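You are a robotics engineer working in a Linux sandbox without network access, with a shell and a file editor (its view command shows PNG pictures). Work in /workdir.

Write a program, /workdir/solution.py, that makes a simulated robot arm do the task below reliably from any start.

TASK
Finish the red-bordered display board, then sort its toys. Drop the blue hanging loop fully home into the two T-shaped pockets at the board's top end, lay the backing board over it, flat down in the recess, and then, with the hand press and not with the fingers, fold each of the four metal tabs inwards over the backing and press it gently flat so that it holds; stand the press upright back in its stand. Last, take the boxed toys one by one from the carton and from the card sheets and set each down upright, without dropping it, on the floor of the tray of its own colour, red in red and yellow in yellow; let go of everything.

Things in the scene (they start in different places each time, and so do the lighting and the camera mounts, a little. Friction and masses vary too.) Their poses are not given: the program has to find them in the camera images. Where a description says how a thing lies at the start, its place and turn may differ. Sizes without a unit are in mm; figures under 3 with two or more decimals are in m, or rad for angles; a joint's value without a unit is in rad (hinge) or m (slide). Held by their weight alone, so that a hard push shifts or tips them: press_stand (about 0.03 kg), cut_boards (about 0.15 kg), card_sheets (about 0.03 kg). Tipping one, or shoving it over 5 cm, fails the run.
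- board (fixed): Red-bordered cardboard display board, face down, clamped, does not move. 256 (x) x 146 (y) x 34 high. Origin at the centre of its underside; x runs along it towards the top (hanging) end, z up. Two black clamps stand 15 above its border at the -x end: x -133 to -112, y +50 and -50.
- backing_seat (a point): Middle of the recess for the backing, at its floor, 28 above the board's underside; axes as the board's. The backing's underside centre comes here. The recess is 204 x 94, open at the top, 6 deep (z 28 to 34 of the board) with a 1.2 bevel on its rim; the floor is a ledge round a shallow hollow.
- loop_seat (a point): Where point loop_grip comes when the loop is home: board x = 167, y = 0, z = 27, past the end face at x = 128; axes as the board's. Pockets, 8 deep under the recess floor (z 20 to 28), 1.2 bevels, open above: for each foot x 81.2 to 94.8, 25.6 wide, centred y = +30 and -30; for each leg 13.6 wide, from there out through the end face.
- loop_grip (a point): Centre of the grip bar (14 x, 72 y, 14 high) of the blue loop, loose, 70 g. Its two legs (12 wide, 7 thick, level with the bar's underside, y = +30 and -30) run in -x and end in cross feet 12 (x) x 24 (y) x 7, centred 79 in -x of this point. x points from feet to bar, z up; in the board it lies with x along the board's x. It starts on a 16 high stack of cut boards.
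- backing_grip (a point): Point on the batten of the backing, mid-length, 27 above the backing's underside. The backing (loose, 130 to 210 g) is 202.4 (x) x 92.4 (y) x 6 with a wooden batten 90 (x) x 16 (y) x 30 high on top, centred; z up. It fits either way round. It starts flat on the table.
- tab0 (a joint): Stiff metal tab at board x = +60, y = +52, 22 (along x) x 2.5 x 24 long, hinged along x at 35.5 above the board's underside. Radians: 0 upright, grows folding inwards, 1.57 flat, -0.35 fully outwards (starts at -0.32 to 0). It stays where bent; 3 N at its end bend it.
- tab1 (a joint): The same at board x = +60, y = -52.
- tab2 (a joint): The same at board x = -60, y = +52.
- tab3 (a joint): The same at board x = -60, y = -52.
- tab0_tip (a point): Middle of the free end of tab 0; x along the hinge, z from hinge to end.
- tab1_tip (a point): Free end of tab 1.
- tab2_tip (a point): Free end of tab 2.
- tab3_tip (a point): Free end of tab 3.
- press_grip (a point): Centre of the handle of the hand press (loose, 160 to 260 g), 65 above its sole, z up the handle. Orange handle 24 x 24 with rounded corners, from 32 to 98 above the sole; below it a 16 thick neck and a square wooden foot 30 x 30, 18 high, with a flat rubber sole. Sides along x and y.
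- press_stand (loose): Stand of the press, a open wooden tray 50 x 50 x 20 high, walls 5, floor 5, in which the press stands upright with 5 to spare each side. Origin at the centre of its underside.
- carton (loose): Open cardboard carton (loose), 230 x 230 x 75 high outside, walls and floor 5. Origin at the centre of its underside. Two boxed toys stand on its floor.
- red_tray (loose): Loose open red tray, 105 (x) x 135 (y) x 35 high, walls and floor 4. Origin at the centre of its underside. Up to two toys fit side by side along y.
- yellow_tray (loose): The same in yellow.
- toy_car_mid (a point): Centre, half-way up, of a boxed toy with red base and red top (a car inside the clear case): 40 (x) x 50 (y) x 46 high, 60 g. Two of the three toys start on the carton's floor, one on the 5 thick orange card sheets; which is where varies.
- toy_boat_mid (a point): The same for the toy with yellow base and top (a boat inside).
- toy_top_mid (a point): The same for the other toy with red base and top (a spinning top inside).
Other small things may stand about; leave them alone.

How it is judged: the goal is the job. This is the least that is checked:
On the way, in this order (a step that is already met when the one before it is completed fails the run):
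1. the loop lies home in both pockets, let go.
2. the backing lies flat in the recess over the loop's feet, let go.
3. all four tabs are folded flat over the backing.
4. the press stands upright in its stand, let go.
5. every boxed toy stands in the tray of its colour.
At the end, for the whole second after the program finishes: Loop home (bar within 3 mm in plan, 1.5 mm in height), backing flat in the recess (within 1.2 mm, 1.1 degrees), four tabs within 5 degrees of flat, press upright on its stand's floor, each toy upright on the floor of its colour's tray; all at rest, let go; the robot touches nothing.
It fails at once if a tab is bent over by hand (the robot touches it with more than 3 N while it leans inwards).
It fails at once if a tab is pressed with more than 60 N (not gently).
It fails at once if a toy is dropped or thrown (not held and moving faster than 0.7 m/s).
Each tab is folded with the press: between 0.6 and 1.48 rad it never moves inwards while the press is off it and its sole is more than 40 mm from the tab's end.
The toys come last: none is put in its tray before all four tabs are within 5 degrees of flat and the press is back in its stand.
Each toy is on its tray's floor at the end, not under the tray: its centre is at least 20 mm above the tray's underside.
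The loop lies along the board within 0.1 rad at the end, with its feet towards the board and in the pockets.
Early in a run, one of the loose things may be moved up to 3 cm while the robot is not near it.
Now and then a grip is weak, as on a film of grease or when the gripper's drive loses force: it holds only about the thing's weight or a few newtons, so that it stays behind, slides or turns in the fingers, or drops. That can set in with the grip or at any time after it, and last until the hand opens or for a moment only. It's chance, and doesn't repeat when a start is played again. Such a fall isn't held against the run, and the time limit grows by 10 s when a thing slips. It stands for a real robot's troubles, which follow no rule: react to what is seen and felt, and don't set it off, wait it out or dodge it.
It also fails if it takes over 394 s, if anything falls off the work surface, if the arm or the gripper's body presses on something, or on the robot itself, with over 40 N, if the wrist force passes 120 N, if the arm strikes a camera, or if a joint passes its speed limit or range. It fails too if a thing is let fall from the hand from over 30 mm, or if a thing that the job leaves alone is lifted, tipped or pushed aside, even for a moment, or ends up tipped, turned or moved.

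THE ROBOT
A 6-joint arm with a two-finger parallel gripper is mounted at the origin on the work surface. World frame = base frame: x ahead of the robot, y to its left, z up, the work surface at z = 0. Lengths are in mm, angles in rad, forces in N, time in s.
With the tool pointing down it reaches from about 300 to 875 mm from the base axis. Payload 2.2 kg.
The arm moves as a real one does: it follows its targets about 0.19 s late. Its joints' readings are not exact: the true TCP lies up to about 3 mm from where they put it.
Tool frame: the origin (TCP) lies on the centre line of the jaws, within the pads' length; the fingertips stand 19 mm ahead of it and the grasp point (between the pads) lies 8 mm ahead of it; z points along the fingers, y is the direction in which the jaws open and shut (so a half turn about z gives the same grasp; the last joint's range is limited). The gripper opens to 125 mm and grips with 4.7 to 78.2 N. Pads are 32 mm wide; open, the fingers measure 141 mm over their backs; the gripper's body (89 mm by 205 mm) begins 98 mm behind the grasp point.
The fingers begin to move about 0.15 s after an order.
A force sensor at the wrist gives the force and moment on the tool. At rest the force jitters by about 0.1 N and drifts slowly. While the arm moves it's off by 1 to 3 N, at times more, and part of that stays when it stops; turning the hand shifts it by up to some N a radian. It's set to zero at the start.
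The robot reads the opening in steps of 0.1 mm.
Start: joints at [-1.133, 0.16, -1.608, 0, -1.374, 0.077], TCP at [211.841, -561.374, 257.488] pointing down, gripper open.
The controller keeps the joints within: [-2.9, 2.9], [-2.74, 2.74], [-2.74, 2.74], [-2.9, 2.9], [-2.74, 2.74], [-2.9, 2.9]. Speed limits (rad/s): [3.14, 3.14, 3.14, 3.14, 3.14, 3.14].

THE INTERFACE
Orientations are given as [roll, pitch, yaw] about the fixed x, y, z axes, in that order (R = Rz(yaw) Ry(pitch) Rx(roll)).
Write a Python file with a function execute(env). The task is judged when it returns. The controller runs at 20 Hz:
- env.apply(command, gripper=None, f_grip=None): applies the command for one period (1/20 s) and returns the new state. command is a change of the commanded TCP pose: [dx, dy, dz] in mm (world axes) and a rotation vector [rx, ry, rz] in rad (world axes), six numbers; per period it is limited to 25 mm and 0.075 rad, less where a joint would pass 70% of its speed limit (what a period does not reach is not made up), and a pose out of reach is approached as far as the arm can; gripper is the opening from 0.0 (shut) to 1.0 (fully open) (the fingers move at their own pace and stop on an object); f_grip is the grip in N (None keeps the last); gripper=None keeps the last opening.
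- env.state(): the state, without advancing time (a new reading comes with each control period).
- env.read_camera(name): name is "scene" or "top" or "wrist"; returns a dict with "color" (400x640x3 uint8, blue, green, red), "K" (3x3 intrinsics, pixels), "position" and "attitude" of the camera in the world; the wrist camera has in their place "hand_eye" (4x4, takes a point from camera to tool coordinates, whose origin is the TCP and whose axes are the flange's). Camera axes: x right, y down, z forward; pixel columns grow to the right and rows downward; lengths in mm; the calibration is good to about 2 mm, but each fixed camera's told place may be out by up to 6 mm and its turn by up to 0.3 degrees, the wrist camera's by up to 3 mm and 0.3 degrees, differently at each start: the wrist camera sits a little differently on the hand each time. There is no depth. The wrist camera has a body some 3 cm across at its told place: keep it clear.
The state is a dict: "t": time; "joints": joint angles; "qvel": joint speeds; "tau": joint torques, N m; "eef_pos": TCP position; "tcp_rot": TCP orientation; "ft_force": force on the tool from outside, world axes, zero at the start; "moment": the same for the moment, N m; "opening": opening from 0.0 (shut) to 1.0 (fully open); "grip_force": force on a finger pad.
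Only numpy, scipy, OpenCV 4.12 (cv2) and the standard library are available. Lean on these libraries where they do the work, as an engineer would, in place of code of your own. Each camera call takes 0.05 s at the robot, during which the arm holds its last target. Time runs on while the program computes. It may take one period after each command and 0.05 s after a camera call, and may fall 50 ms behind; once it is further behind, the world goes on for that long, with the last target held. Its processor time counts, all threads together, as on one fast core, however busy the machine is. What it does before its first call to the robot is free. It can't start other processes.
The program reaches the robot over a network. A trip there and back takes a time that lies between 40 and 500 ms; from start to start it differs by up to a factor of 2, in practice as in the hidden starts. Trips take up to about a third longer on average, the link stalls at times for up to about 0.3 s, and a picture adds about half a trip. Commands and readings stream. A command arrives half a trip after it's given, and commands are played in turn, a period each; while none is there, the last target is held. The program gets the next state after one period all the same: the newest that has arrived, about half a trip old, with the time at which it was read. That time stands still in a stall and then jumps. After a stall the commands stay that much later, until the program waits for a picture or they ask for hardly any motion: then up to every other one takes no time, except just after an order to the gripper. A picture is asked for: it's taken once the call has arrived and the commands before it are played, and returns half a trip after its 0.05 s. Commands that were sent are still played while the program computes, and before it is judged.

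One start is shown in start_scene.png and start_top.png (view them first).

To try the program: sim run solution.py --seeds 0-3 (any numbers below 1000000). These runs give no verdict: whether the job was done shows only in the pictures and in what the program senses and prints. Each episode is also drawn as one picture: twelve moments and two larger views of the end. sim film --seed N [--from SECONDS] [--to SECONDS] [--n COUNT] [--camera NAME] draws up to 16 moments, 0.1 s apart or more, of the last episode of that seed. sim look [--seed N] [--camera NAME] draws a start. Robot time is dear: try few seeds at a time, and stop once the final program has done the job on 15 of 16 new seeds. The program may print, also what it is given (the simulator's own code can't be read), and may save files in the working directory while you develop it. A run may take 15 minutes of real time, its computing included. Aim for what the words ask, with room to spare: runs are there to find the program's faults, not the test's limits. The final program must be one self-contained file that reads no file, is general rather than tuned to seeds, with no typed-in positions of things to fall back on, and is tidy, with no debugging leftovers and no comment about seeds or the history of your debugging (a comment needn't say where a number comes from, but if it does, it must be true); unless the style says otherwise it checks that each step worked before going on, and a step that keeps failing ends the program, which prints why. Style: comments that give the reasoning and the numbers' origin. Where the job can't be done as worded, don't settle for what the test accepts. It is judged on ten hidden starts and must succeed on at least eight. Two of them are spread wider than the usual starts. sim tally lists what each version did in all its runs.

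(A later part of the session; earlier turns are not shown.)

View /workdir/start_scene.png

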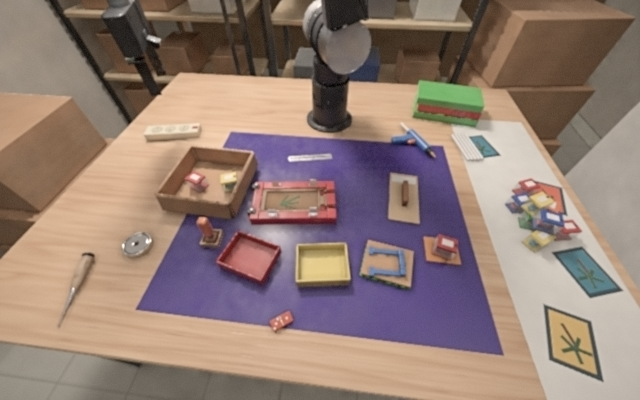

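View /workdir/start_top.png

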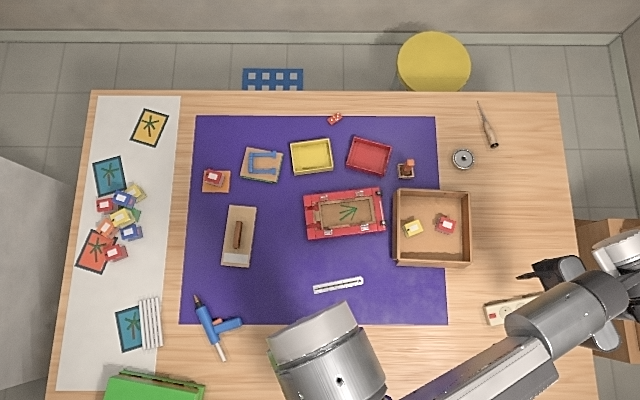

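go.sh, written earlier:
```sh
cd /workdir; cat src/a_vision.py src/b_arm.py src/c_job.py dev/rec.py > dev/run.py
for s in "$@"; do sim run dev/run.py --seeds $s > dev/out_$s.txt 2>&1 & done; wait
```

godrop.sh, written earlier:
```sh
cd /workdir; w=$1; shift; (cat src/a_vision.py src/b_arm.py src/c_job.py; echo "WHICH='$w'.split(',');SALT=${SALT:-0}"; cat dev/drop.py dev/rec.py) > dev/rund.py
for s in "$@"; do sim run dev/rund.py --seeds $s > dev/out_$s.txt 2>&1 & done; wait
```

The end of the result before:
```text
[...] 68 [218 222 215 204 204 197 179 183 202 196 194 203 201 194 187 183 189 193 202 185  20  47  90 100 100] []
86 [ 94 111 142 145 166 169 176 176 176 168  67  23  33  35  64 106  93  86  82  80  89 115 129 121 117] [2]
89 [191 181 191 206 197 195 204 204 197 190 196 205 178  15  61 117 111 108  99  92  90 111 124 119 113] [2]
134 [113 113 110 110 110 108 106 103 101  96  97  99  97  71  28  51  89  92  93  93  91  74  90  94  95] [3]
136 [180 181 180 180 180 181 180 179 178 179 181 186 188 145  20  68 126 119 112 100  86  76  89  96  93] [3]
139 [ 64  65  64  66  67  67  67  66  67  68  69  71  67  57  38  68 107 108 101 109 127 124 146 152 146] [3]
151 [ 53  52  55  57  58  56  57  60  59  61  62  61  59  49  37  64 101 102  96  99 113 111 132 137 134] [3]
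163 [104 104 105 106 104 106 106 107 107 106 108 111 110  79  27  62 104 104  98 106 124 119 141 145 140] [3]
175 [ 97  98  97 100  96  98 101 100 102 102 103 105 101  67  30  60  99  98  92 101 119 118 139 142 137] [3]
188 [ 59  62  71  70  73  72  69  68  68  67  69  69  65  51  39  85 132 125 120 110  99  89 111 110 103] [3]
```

```bash
cd /workdir; cat src/a_vision.py
```

```bash
cd /workdir; cat src/b_arm.py; cat dev/go.sh dev/godrop.sh dev/rec.py dev/drop.py
```

```bash
cd /workdir; head -c 29000 src/c_job.py
```

```bash
cd /workdir; tail -c +29001 src/c_job.py; cat dev/t6.py dev/t1.py; sim tally
```

```text
from collections.abc import Callable
from dataclasses import dataclass, field, replace
from types import SimpleNamespace

import cv2
import numpy as np
from scipy.optimize import differential_evolution, least_squares
from scipy.signal import find_peaks
from scipy.spatial.transform import Rotation

cv2.setNumThreads(1)  # all threads count against the clock, so more of them gain nothing


# ---------------------------------------------------------------- geometry

def pose(x=0.0, y=0.0, z=0.0, yaw=0.0):
    """4x4 transform of a level thing."""
    c, s = np.cos(yaw), np.sin(yaw)
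    return np.array([[c, -s, 0, x], [s, c, 0, y], [0, 0, 1, z], [0, 0, 0, 1.0]])


def transform(position, rotation):
    T = np.eye(4)
    T[:3, :3], T[:3, 3] = rotation.as_matrix(), position
    return T


def pitch(angle):
    return transform(np.zeros(3), Rotation.from_euler("y", angle))


def lifted(T, dz):
    return pose(z=dz) @ T


def carry(T, points):
    """Points given in the frame T, expressed in the frame outside it."""
    return np.asarray(points, float) @ T[:3, :3].T + T[:3, 3]


def yaw_of(T):
    return np.arctan2(T[1, 0], T[0, 0])


def tilt_of(T):
    return np.arccos(np.clip(T[2, 2], -1, 1))


def wrap(angle, period=2 * np.pi):
    return (angle + period / 2) % period - period / 2


inv = np.linalg.inv
norm = np.linalg.norm


# ---------------------------------------------------------------- pictures

# Gripper, in the tool frame (from the robot's description).
MAX_OPENING = 125.0
FINGERTIP = 19.0
PAD_HALF_WIDTH = 16.0
FINGER_THICKNESS = 8.0
PALM = -90.0


def ramp(value, low, high):
    return np.clip((value - low) / (high - low), 0, 1)


def hue_near(h, centre, width):
    return ramp(abs(wrap(h - centre, 360)), width + 3, width - 3)


# Paints by hue h (degrees), saturation s, value v, and r, g, b as shares of the value; the bounds
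# were read off pictures under many lightings. Hue hardly moves with the light, while glare washes
# the saturation out. Yellow (hue 42 to 54) comes close to wood (28 to 36), so it is told by its
# excess of green. Blue is told from the purple mat by having more green than red; "bluish" is
# what the top camera leaves of it on something as thin as the loop.
PAINTS = {
    "red": lambda p: hue_near(p.h, 0, 13) * ramp(p.s, 0.16, 0.28) * ramp(p.v, 0.1, 0.2),
    "orange": lambda p: hue_near(p.h, 16.5, 7.5) * ramp(p.s, 0.33, 0.45) * ramp(p.v, 0.2, 0.3),
    "handle": lambda p: (ramp(p.r - p.g, 0.24, 0.31) * hue_near(p.h, 8, 21) * ramp(p.v, 0.2, 0.3)
                         * np.maximum(ramp(p.g - p.b, 0.02, 0.1), ramp(p.r - p.g, 0.5, 0.43))),
    "tan": lambda p: hue_near(p.h, 30, 13) * ramp(p.s, 0.08, 0.2) * ramp(p.v, 0.1, 0.2),
    "yellow": lambda p: hue_near(p.h, 50, 20) * ramp(2 * p.g - p.r - p.b, 0.05, 0.14) * ramp(p.v, 0.1, 0.2),
    "blue": lambda p: hue_near(p.h, 212, 32) * ramp(p.g - p.r, 0.0, 0.08) * ramp(p.v, 0.15, 0.3),
    "bluish": lambda p: ramp(p.g - p.r, -0.06, 0.0) * ramp(p.b - p.g, 0.0, 0.06),
    "white": lambda p: ramp(p.s, 0.32, 0.12) * ramp(p.v, 0.4, 0.6),
    "grey": lambda p: ramp(p.s, 0.35, 0.2) * ramp(p.v, 0.15, 0.3),
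    "dark": lambda p: ramp(p.v, 0.5, 0.3),
    "light": lambda p: p.v,
}


class View:
    """A picture with the pose of the camera that took it."""

    def __init__(self, shot, camera):
        self.K, self.camera = shot["K"], camera
        self.ycc = cv2.cvtColor(shot["color"], cv2.COLOR_BGR2YCrCb).astype(np.float32)
        smooth = cv2.GaussianBlur(shot["color"].astype(np.float32) / 255, (0, 0), 0.7)
        h, s, v = cv2.split(cv2.cvtColor(smooth, cv2.COLOR_BGR2HSV))
        b, g, r = cv2.split(smooth / np.maximum(v, 0.01)[..., None])
        self.pixels = SimpleNamespace(h=h, s=s, v=v, r=r, g=g, b=b)
        self.clear = np.ones(self.ycc.shape[:2], np.float32)  # 0 where the hand is in the way
        self.maps = {}

    def project(self, points):
        p = carry(inv(self.camera), points) @ self.K.T
        return p[..., :2] / p[..., 2:]

    def mask(self, T, box):
        """Blank out a box ((x0, x1), (y0, y1), (z0, z1)) in the frame T."""
        corners = np.stack(np.meshgrid(*box), -1).reshape(-1, 3)
        hull = cv2.convexHull(self.project(carry(T, corners)).round().astype(np.int32))
        cv2.fillConvexPoly(self.clear, hull, 0)
        self.maps = {}

    def mask_hand(self, tool, gap):
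        """Blank out the fingers and, as it shows in pictures, the rail they run on."""
        w, back = PAD_HALF_WIDTH + 2, gap / 2 + FINGER_THICKNESS + 2
        for s in (-1, 1):
            self.mask(tool, ((-w, w), (s * (gap / 2 - 0.5), s * back), (PALM, FINGERTIP + 1)))
        self.mask(tool, ((-30, 14), (-105, 105), (PALM - 1, PALM)))

    def colour(self, name):
        """How much each pixel looks like the named paint, 0 to 1."""
        if name not in self.maps:
            self.maps[name] = (PAINTS[name](self.pixels) * self.clear).astype(np.float32)
        return self.maps[name]

    def share(self, name, points):
        """Mean of a paint over those of the world points that can be seen."""
        uv = self.project(points)[None]
        return sample(self.colour(name), uv).sum() / max(sample(self.clear, uv).sum(), 1.0)


def sample(image, uv):
    return cv2.remap(image, uv.astype(np.float32), None, cv2.INTER_LINEAR)


# ---------------------------------------------------------------- models

@dataclass(eq=False)
class Model:
    """What a thing looks like, in its own frame.

    patches: (paint, weight, x, y, half x, half y, z), level rectangles for the coarse search.
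    walls: upright faces whose outline is fitted, as made by walls().
    """
    name: str
    paint: str
    period: float  # turn after which it looks the same
    patches: list
    walls: np.ndarray
    body: np.ndarray = field(default_factory=pose, kw_only=True)  # the thing's frame, if it lies on its side
    least_score: float = field(default=0.45, kw_only=True)  # of a search; true matches have about 1

    def outline(self, eye):
        """Where the walls end as seen from eye: at the foot of those it sees, else at the top."""
        x, y, tx, ty, z0, z1, overhang = self.walls.T
        facing = ((eye[0] - x) * ty - (eye[1] - y) * tx) * (z1 - z0) > overhang * (eye[2] - z0)
        return np.where(facing, [x, y, z0], [x + overhang * ty, y - overhang * tx, z1]).T, facing


def walls(corners, z0, z1, closed=True, step=3.0, margin=2.0, overhang=0.0):
    """Samples (x, y, tangent x, tangent y, z0, z1, overhang) along an outline, the thing on its left."""
    corners = np.array(corners + corners[:closed], float)
    rows = []
    for a, b in zip(corners, corners[1:]):
        length = norm(b - a)
        tangent = (b - a) / length
        for d in np.linspace(margin, length - margin, max(int(length / step), 2)):
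            rows.append([*(a + d * tangent), *tangent, z0, z1, overhang])
    return np.array(rows)


def rectangle(hx, hy, x=0.0, y=0.0):
    return [(x - hx, y - hy), (x + hx, y - hy), (x + hx, y + hy), (x - hx, y + hy)]


def frame(paint, weight, hx, hy, width, z):
    """Four patches that make a band of the given width inside the rectangle hx, hy."""
    w = width / 2
    return ([(paint, weight / 4, s * (hx - w), 0, w, hy, z) for s in (-1, 1)]
            + [(paint, weight / 4, 0, s * (hy - w), hx, w, z) for s in (-1, 1)])


def both_sides(paint, weight, x, y, hx, hy, z):
    return [(paint, weight / 2, x, s * y, hx, hy, z) for s in (-1, 1)]


# Sizes are those of the task description. The labels on the backing and on the toys' lids and
# the thickness of the lids were measured in pictures.
BOARD = Model(
    "board", "red", 2 * np.pi,
    frame("red", 1, 126, 71, 20, 34) + frame("red", -0.4, 142, 87, 10, 34)
    + [("red", -0.6, 0, 0, 75, 42, 28)]
    + both_sides("red", 0.15, 90, 30, 6, 9, 20) + both_sides("dark", 0.15, -122, 50, 9, 7, 49),
    np.vstack([walls(line, 0, 33.7, False, overhang=1.2) for line in (
        [(128, 40), (128, 73), (-128, 73), (-128, 60)], [(-128, -60), (-128, -73), (128, -73), (128, -40)],
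        [(128, -21), (128, 21)], [(-128, 40), (-128, -40)])]
        + [walls(line, 28, 33, False, overhang=-0.4) for line in (
            [(78, -47), (-102, -47), (-102, 47), (78, 47)], [(102, 21), (102, -21)])]))


def loop_patches(paint):
    return ([(paint, 0.35, 0, 0, 6, 35, 14), (paint, -0.5, -45, 0, 30, 15, 7), (paint, -0.15, 19, 0, 5, 35, 7)]
            + both_sides(paint, 0.45, -42, 30, 34, 5, 7) + both_sides(paint, 0.2, -79, 30, 5, 11, 7)
            + both_sides(paint, -0.25, -35, 47, 30, 4, 7))


# The loop's frame is on its underside, below the middle of the bar. It starts on tan cut boards.
LOOP = Model(
    "loop", "blue", 2 * np.pi, loop_patches("blue"),
    np.vstack([walls([(-9, y + 6), (-73, y + 6), (-73, y + 12), (-85, y + 12), (-85, y - 12), (-73, y - 12),
                      (-73, y - 6), (-9, y - 6)], 0.4, 6.6, False, 2.0) for y in (-30, 30)]
              + [walls([(-5, -36), (7, -36), (7, 36), (-5, 36)], 1, 13, False, 2.0, 3.0),
                 walls([(-7, 22), (-7, -22)], 1, 13, False, 2.0)]))
DISTANT_LOOP = replace(LOOP, patches=loop_patches("bluish") + [("tan", 0.4, -45, 0, 25, 12, 0)])

BACKING = Model(
    "backing", "tan", 2 * np.pi,
    [("tan", 0.6, 18, 0, 80, 43, 6), ("white", 0.5, -80, 0, 11, 38, 6), ("white", -0.5, 18, 0, 75, 40, 6),
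     ("light", -1, 0, 0, 42, 6, 36)] + both_sides("light", 1, 0, 34, 42, 8, 6)
    + frame("tan", -0.4, 113, 58, 9, 6) + [("orange", 0.3, 0, 0, 40, 5, 36)]
    + both_sides("white", -0.3, -80, 62, 11, 8, 6) + [("white", -0.3, -116, 0, 8, 38, 6)],
    walls(rectangle(101.2, 46.2), 0, 6))

# The press's frame is in the middle of its sole.
PRESS = Model(
    "press", "handle", np.pi / 2,
    [("handle", 0.7, 0, 0, 10, 10, 96), ("handle", 0.3, 0, 0, 8, 8, 70)] + frame("handle", -0.7, 21, 21, 5, 96),
    walls(rectangle(12, 12), 34, 96, step=1.5, margin=4.0))
DISTANT_PRESS = replace(PRESS, patches=[("orange", 0.25, 0, 0, 8, 8, z) for z in (45, 62, 80, 96)]
                        + frame("orange", -1, 32, 32, 10, 96))

STAND = Model(
    "stand", "tan", np.pi / 2,
    frame("tan", 0.5, 25, 25, 5, 20) + frame("light", 1.5, 25, 25, 5, 20) + frame("light", -1, 20, 20, 4, 20)
    + frame("tan", -0.5, 36, 36, 6, 10) + frame("light", -0.5, 31, 31, 5, 10),
    walls(rectangle(25, 25), 0.5, 19.5, step=2.0), least_score=0.25)

TRAYS = {c: Model(c + " tray", c, np.pi,
                  frame(c, 0.6, 51, 66, 8, 35) + [(c, 0.4, 0, 0, 40, 55, 4)] + frame(c, -0.6, 68, 83, 10, 20),
                  walls(rectangle(52.5, 67.5), 0.5, 34.5))
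         for c in ("red", "yellow")}

# A toy's frame is on its underside. From near by, the white label tells it from a tray or the
# board. The top camera smears the label; there the card or carton under a toy tells it from the
# heap of other boxes on the table.
TOYS = {c: Model(c + " toy", c, np.pi,
                 frame(c, 0.7, 19, 24, 6, 46) + [("white", 0.6, 0, 0, 7, 11, 46), (c, -0.6, 0, 0, 7, 11, 46)]
                 + frame("white", -0.7, 19, 24, 6, 46) + frame(c, -0.2, 30, 35, 6, 46),
                 walls(rectangle(20, 25), 37, 46, step=2.0))
        for c in ("red", "yellow")}
DISTANT_TOYS = {c: replace(model, patches=frame(c, 0.7, 19, 24, 7, 46) + [("white", 0.3, 0, 0, 7, 11, 46)]
                           + frame(c, -0.6, 36, 41, 8, 46) + frame("tan", 0.3, 36, 42, 9, 5)
                           + frame("white", -0.2, 50, 55, 16, 5))
                for c, model in TOYS.items()}


def fallen_toy(colour, width, height):
    """A toy on its side: two stripes with the grey of the case between; lid 9 thick, base 5."""
    w = width / 2
    return Model(
        colour + " toy", colour, 2 * np.pi,
        [(colour, 0.55, 13.5, 0, 4, w - 2, height), (colour, 0.35, -25.5, 0, 2, w - 2, height),
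         (colour, -0.7, -7, 0, 14, w - 2, height), ("grey", 0.3, -3, 0, 10, w - 2, height)]
        + both_sides(colour, -0.2, 13.5, w + 7, 4, 4, height),
        np.vstack([walls(line, height, height + 0.1, False, 2.0) for line in (
            [(9, w), (9, -w), (18, -w), (18, w), (9, w)], [(-28, w), (-28, -w)], [(-23, -w), (-23, w)])]),
        body=pose(-28, 0, height / 2) @ pitch(np.pi / 2) @ pose(yaw=0 if width > height else np.pi / 2))


def upturned_toy(colour):
    """A toy on its lid shows a plain base."""
    return Model(colour + " toy", colour, np.pi,
                 [(colour, 1, 0, 0, 18, 23, 46)] + frame(colour, -0.6, 31, 36, 6, 46),
                 walls(rectangle(20, 25), 41, 46, step=2.0), body=pose(z=46) @ pitch(np.pi))


FALLEN_TOYS = {c: [fallen_toy(c, 50, 40), fallen_toy(c, 40, 50), upturned_toy(c)] for c in TOYS}


# ---------------------------------------------------------------- finding things

def search(views, model, centre, radius, z=0.0, cell=2.0, yaws=None, allowed=None):
    """Coarse pose of a level thing within a square about centre: returns (pose, score).

    For each turn the pictures are laid on the planes of the model's patches in the model's axes,
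    where the mean of a paint over a patch is a box filter. allowed(x, y) rules places out.
    """
    reach = max(max(abs(p[2]) + p[4], abs(p[3]) + p[5]) for p in model.patches)
    n, pad = int(radius / cell), int(reach / cell) + 2
    size = 2 * (n + pad) + 1
    if yaws is None:  # steps in which the farthest patch moves by some three cells
        yaws = np.linspace(0, model.period, int(model.period * reach / (3 * cell)) + 1, endpoint=False)
    gx, gy = np.meshgrid(*[np.arange(-n, n + 1, dtype=np.float32) * cell] * 2)
    outside = np.hypot(gx, gy) > radius
    best = (None, -np.inf)
    for yaw in yaws:
        T = pose(*centre[:2], z, yaw)
        score = np.zeros_like(gx)
        for view in views:
            P = view.K @ (inv(view.camera) @ T)[:3]
            sums = {}
            for paint, weight, x, y, hx, hy, h in model.patches:
                if (paint, h) not in sums:
                    o = -(n + pad) * cell
                    H = P @ [[cell, 0, o], [0, cell, o], [0, 0, h], [0, 0, 1]]
                    sums[paint, h] = cv2.integral(cv2.warpPerspective(
                        view.colour(paint), H, (size, size), flags=cv2.INTER_LINEAR | cv2.WARP_INVERSE_MAP),
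                        sdepth=cv2.CV_32F)
                S, m = sums[paint, h], 2 * n + 1
                x0, x1, y0, y1 = (int(np.floor(pad + 1 + e / cell)) for e in (x - hx, x + hx, y - hy, y + hy))
                x1, y1 = max(x1, x0 + 1), max(y1, y0 + 1)
                score += weight / len(views) / ((x1 - x0) * (y1 - y0)) * (
                    S[y1:y1 + m, x1:x1 + m] - S[y0:y0 + m, x1:x1 + m]
                    - S[y1:y1 + m, x0:x0 + m] + S[y0:y0 + m, x0:x0 + m])
        score[outside] = -np.inf
        if allowed is not None:
            score[~allowed(T[0, 3] + T[0, 0] * gx + T[0, 1] * gy, T[1, 3] + T[1, 0] * gx + T[1, 1] * gy)] = -np.inf
        i = np.unravel_index(score.argmax(), score.shape)
        if score[i] > best[1]:
            best = (T @ pose(gx[i], gy[i]), float(score[i]))
    return best


def find_edges(view, points, tangents, outward, paint, reach):
    """Look for a thing's outline within reach pixels of world points on it.

    Returns the pixels found, the outline's normals, which points can be seen and which were found.
    """
    uv = view.project(points)
    along = view.project(points + tangents) - uv
    along /= norm(along, axis=1, keepdims=True)
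    normal = along[:, ::-1] * [1, -1]
    normal *= np.sign(((view.project(points + outward) - uv) * normal).sum(1, keepdims=True))
    pad = 7  # half pixels; the cameras smear colour over about 3 pixels to either side
    offsets = np.arange(-2 * reach - pad, 2 * reach + pad + 1) / 2
    line = uv[:, None] + offsets[:, None] * normal[:, None]
    profile = sum(sample(view.ycc, line + d * along[:, None]) for d in (-1, 0, 1)) / 3
    slope = np.gradient(profile, 0.5, axis=1)
    strength = norm(slope * [1, 3, 3], axis=2)[:, pad:-pad]  # smeared colour needs the greater weight
    painted = sample(view.colour(paint), line)
    # A true edge has the thing's paint inside it and, more likely than not, another one outside.
    gate = painted[:, :-2 * pad] * (1 - 0.75 * painted[:, 2 * pad:])
    peak = np.zeros_like(strength)
    peak[:, 1:-1] = (strength[:, 1:-1] >= strength[:, :-2]) & (strength[:, 1:-1] > strength[:, 2:])
    merit = peak * gate * np.sqrt(strength) * np.exp(-0.5 * (offsets[pad:-pad] / reach) ** 2)
    rows, k = np.arange(len(uv)), merit.argmax(1).clip(1, merit.shape[1] - 2)
    a, b, c = (strength[rows, k + d] for d in (-1, 0, 1))
    shift = offsets[pad + k] + 0.25 * (c - a) / np.maximum(2 * b - a - c, 1e-3)
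    seen = sample(view.clear, line[:, len(offsets) // 2 + np.array([-pad, 0, pad])]).min(1) > 0.99
    return uv + shift[:, None] * normal, normal, seen, seen & (merit[rows, k] > 0.4) & (b > 4)


def fit(views, model, guess, sigma_z=1.5, sigma_tilt=0.003, sigma_xy=10.0, reaches=(9, 5, 3, 2)):
    """Refine a pose by laying the model's outline on the edges in the pictures.

    The sigmas say how far the guess can be trusted. Returns the pose and its support: the share
    of the visible outline that lies within a pixel and a half of an edge.
    """
    tangents = np.c_[model.walls[:, 2:4], np.zeros(len(model.walls))]
    outward = np.cross(tangents, [0, 0, 1])
    sigma = np.array([sigma_xy, sigma_xy, sigma_z, sigma_tilt, sigma_tilt, 0.3])

    def moved(q):
        return guess @ transform(q[:3], Rotation.from_rotvec(q[3:]))

    def misses(q):
        T = moved(q)
        return np.concatenate([((view.project(carry(T, points)) - uv) * normal).sum(1)
                               for view, points, uv, normal in edges])

    def residuals(q):
        m, scale = misses(q), reach / 4  # Cauchy loss, on the edges only
        return np.r_[np.array(weights) * np.sign(m) * scale * np.sqrt(np.log1p((m / scale) ** 2)), q / sigma]

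    q = np.zeros(6)
    for reach in reaches:
        T, edges, weights, visible = moved(q), [], [], 0
        for view in views:
            points, facing = model.outline(carry(inv(T), view.camera[:3, 3]))
            uv, normal, seen, found = find_edges(view, carry(T, points), tangents @ T[:3, :3].T,
                                                 outward @ T[:3, :3].T, model.paint, reach)
            edges.append((view, points[found], uv[found], normal[found]))
            # Neighbouring samples err together, hence weights under one. A wall's foot counts
            # least: it lies in shadow and is easily taken for the wall's top.
            weights += list(np.where(facing[found], 0.2, 0.5))
            visible += seen.sum()
        if len(weights) < 12:
            return T, 0.0
        q = least_squares(residuals, q, x_scale=sigma, method="lm", max_nfev=100, ftol=1e-3).x
    return moved(q), float((abs(misses(q)) < 1.5).sum() / visible)


def fit_askew(views, model, rough):
    """Fit a thing that may lean on something, starting from slants to all sides."""
    level = fit(views, model, rough, sigma_z=15)
    if level[1] > 0.8:
        return level
    middle = pose(*model.walls[:, [0, 1, 5]].mean(0))  # of the face that the search has found
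    slants = [pose()] + [pose(yaw=a) @ pitch(0.4) @ pose(yaw=-a) for a in np.arange(4) * np.pi / 2]
    fits = [fit(views, model, rough @ middle @ slant @ inv(middle), sigma_z=20, sigma_tilt=0.3, sigma_xy=20,
                reaches=(12, 9, 7, 5, 3, 2)) for slant in slants]
    slanted = max(fits, key=lambda found: found[1])
    return slanted if slanted[1] > level[1] + 0.1 else level  # more freedom always fits a little better


def search_press(views, centre, radius):
    """Pose of the press however it lies, to some 3 mm and 10 degrees: returns (pose, score).

    Seen from anywhere, its handle is an orange capsule: a 44 mm line grown by 14 mm. The grey neck
    and the wooden foot tell its ends apart, as does the table, which the foot cannot be under.
    """
    turns = np.linspace(0, 2 * np.pi, 20, endpoint=False)
    circle = np.c_[np.cos(turns), np.sin(turns)]

    def score(q):
        middle, axis = q[:3].T, np.c_[np.sin(q[3]) * np.cos(q[4]), np.sin(q[3]) * np.sin(q[4]), np.cos(q[3])]
        total = 0.02 * np.minimum(middle[:, 2] - 65 * axis[:, 2] - 12 * np.sin(q[3]) + 3, 0)
        for view in views:
            top, bottom, neck, foot = (view.project(middle + d * axis)[:, None] for d in (22, -22, -40, -56))
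            size = view.K[0, 0] / carry(inv(view.camera), middle)[:, 2, None, None]  # pixels per mm
            along = (top - bottom) / np.maximum(norm(top - bottom, axis=2, keepdims=True), 1e-6)
            spine = bottom + (top - bottom) * ramp((along * circle).sum(2, keepdims=True) + 0.9, 0, 1.8)
            inside = (sample(view.colour("handle"), spine + 11.5 * size * circle)
                      + sample(view.colour("orange"), spine + 4 * size * circle))
            outside = sample(view.colour("handle"), spine + 18 * size * circle)
            ends = sample(view.colour("grey"), neck) + sample(view.colour("tan"), foot)
            total += (inside.mean(1) / 2 - 0.8 * outside.mean(1) + 0.08 * ends[:, 0]) / len(views)
        return total

    bounds = [(c - radius, c + radius) for c in centre] + [(10, 105), (0, 1.8), (-4, 4)]
    best = differential_evolution(lambda q: -score(q), bounds, strategy="rand1bin", popsize=40, maxiter=120, tol=0,
                                  mutation=(0.3, 0.7), recombination=0.9, seed=0, polish=False,
                                  vectorized=True, updating="deferred")
    x, y, z, tilt, heading = best.x
    return pose(x, y, z, heading) @ pitch(tilt) @ pose(z=-65), -best.fun


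def sole_lines(view, press):
    """Where the held press's black sole may be: pixels from its expected place, likeliest first.

    Between the fingers this line is the one sure mark on the press, whose handle mirrors what is
    around it. A slide of 7 mm or a turn of 1.5 degrees moves it by 3 pixels.
    """
    strip = cv2.getRectSubPix(view.ycc[..., 0].copy(), (31, 21), tuple(view.project(carry(press, (15, 0, 2)))))
    rows = np.log(np.median(strip, axis=1) + 10)
    step = rows[2:] - rows[:-2]  # from the dark rubber to the lighter wood
    peaks, _ = find_peaks(step, height=max(0.15, 0.55 * step.max()))
    return peaks[np.argsort(rows[peaks])] - 9


def calibrate_wrist(shot):
    """Hand-eye transform, shifted so that the open fingers appear where they are seen.

    The told mount is up to 3 mm out. The fingers are in view, black, and at the very distance
    at which the camera has to be right.
    """
    y = MAX_OPENING / 2
    # Lines of a finger's silhouette (from, to, outwards): the pad's tip, its far side and the
    # finger's back. They were fitted to pictures of many mounts, taking the mean error as nil.
    lines = [((12, y, 16), (-12, y, 16), (0, 0, 1)),
             ((-15.5, y, 11), (-15.5, y, -17), (-1, 0, 0)),
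             ((16.5, 68.3, 9), (16.5, 70.3, -33), (1, 0, 0))]
    view = View(shot, shot["hand_eye"])
    brightness = view.ycc[..., 0].copy()
    points, normals = [], []
    for side in np.array([(1, 1, 1), (1, -1, 1)]):
        for start, end, outward in lines:
            line = np.linspace(start, end, 12) * side
            a, b, out = view.project([line[0], line[-1], line[0] + outward])
            normal = (b - a)[::-1] * [1, -1] / norm(b - a)
            points += list(line)
            normals += [normal * np.sign((out - a) @ normal)] * len(line)
    shift = np.zeros(3)
    for span, count, width in ((5.0, 15, 1.5), (1.5, 13, 0.6), (0.3, 7, 0.4)):
        shifts = shift + np.stack(np.meshgrid(*[np.linspace(-span, span, count)] * 3), -1).reshape(-1, 3)
        uv = view.project(np.array(points) - shifts[:, None])
        # Outside it must stay bright for some pixels, which it does not between a pad's ribs.
        outside = np.min([sample(brightness, uv + k * np.array(normals)) for k in width + np.arange(4)], 0)
        contrast = outside - sample(brightness, uv - width * np.array(normals))
        shift = shifts[np.tanh(contrast / 25).sum(1).argmax()]
    return pose(*shift) @ shot["hand_eye"]
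```

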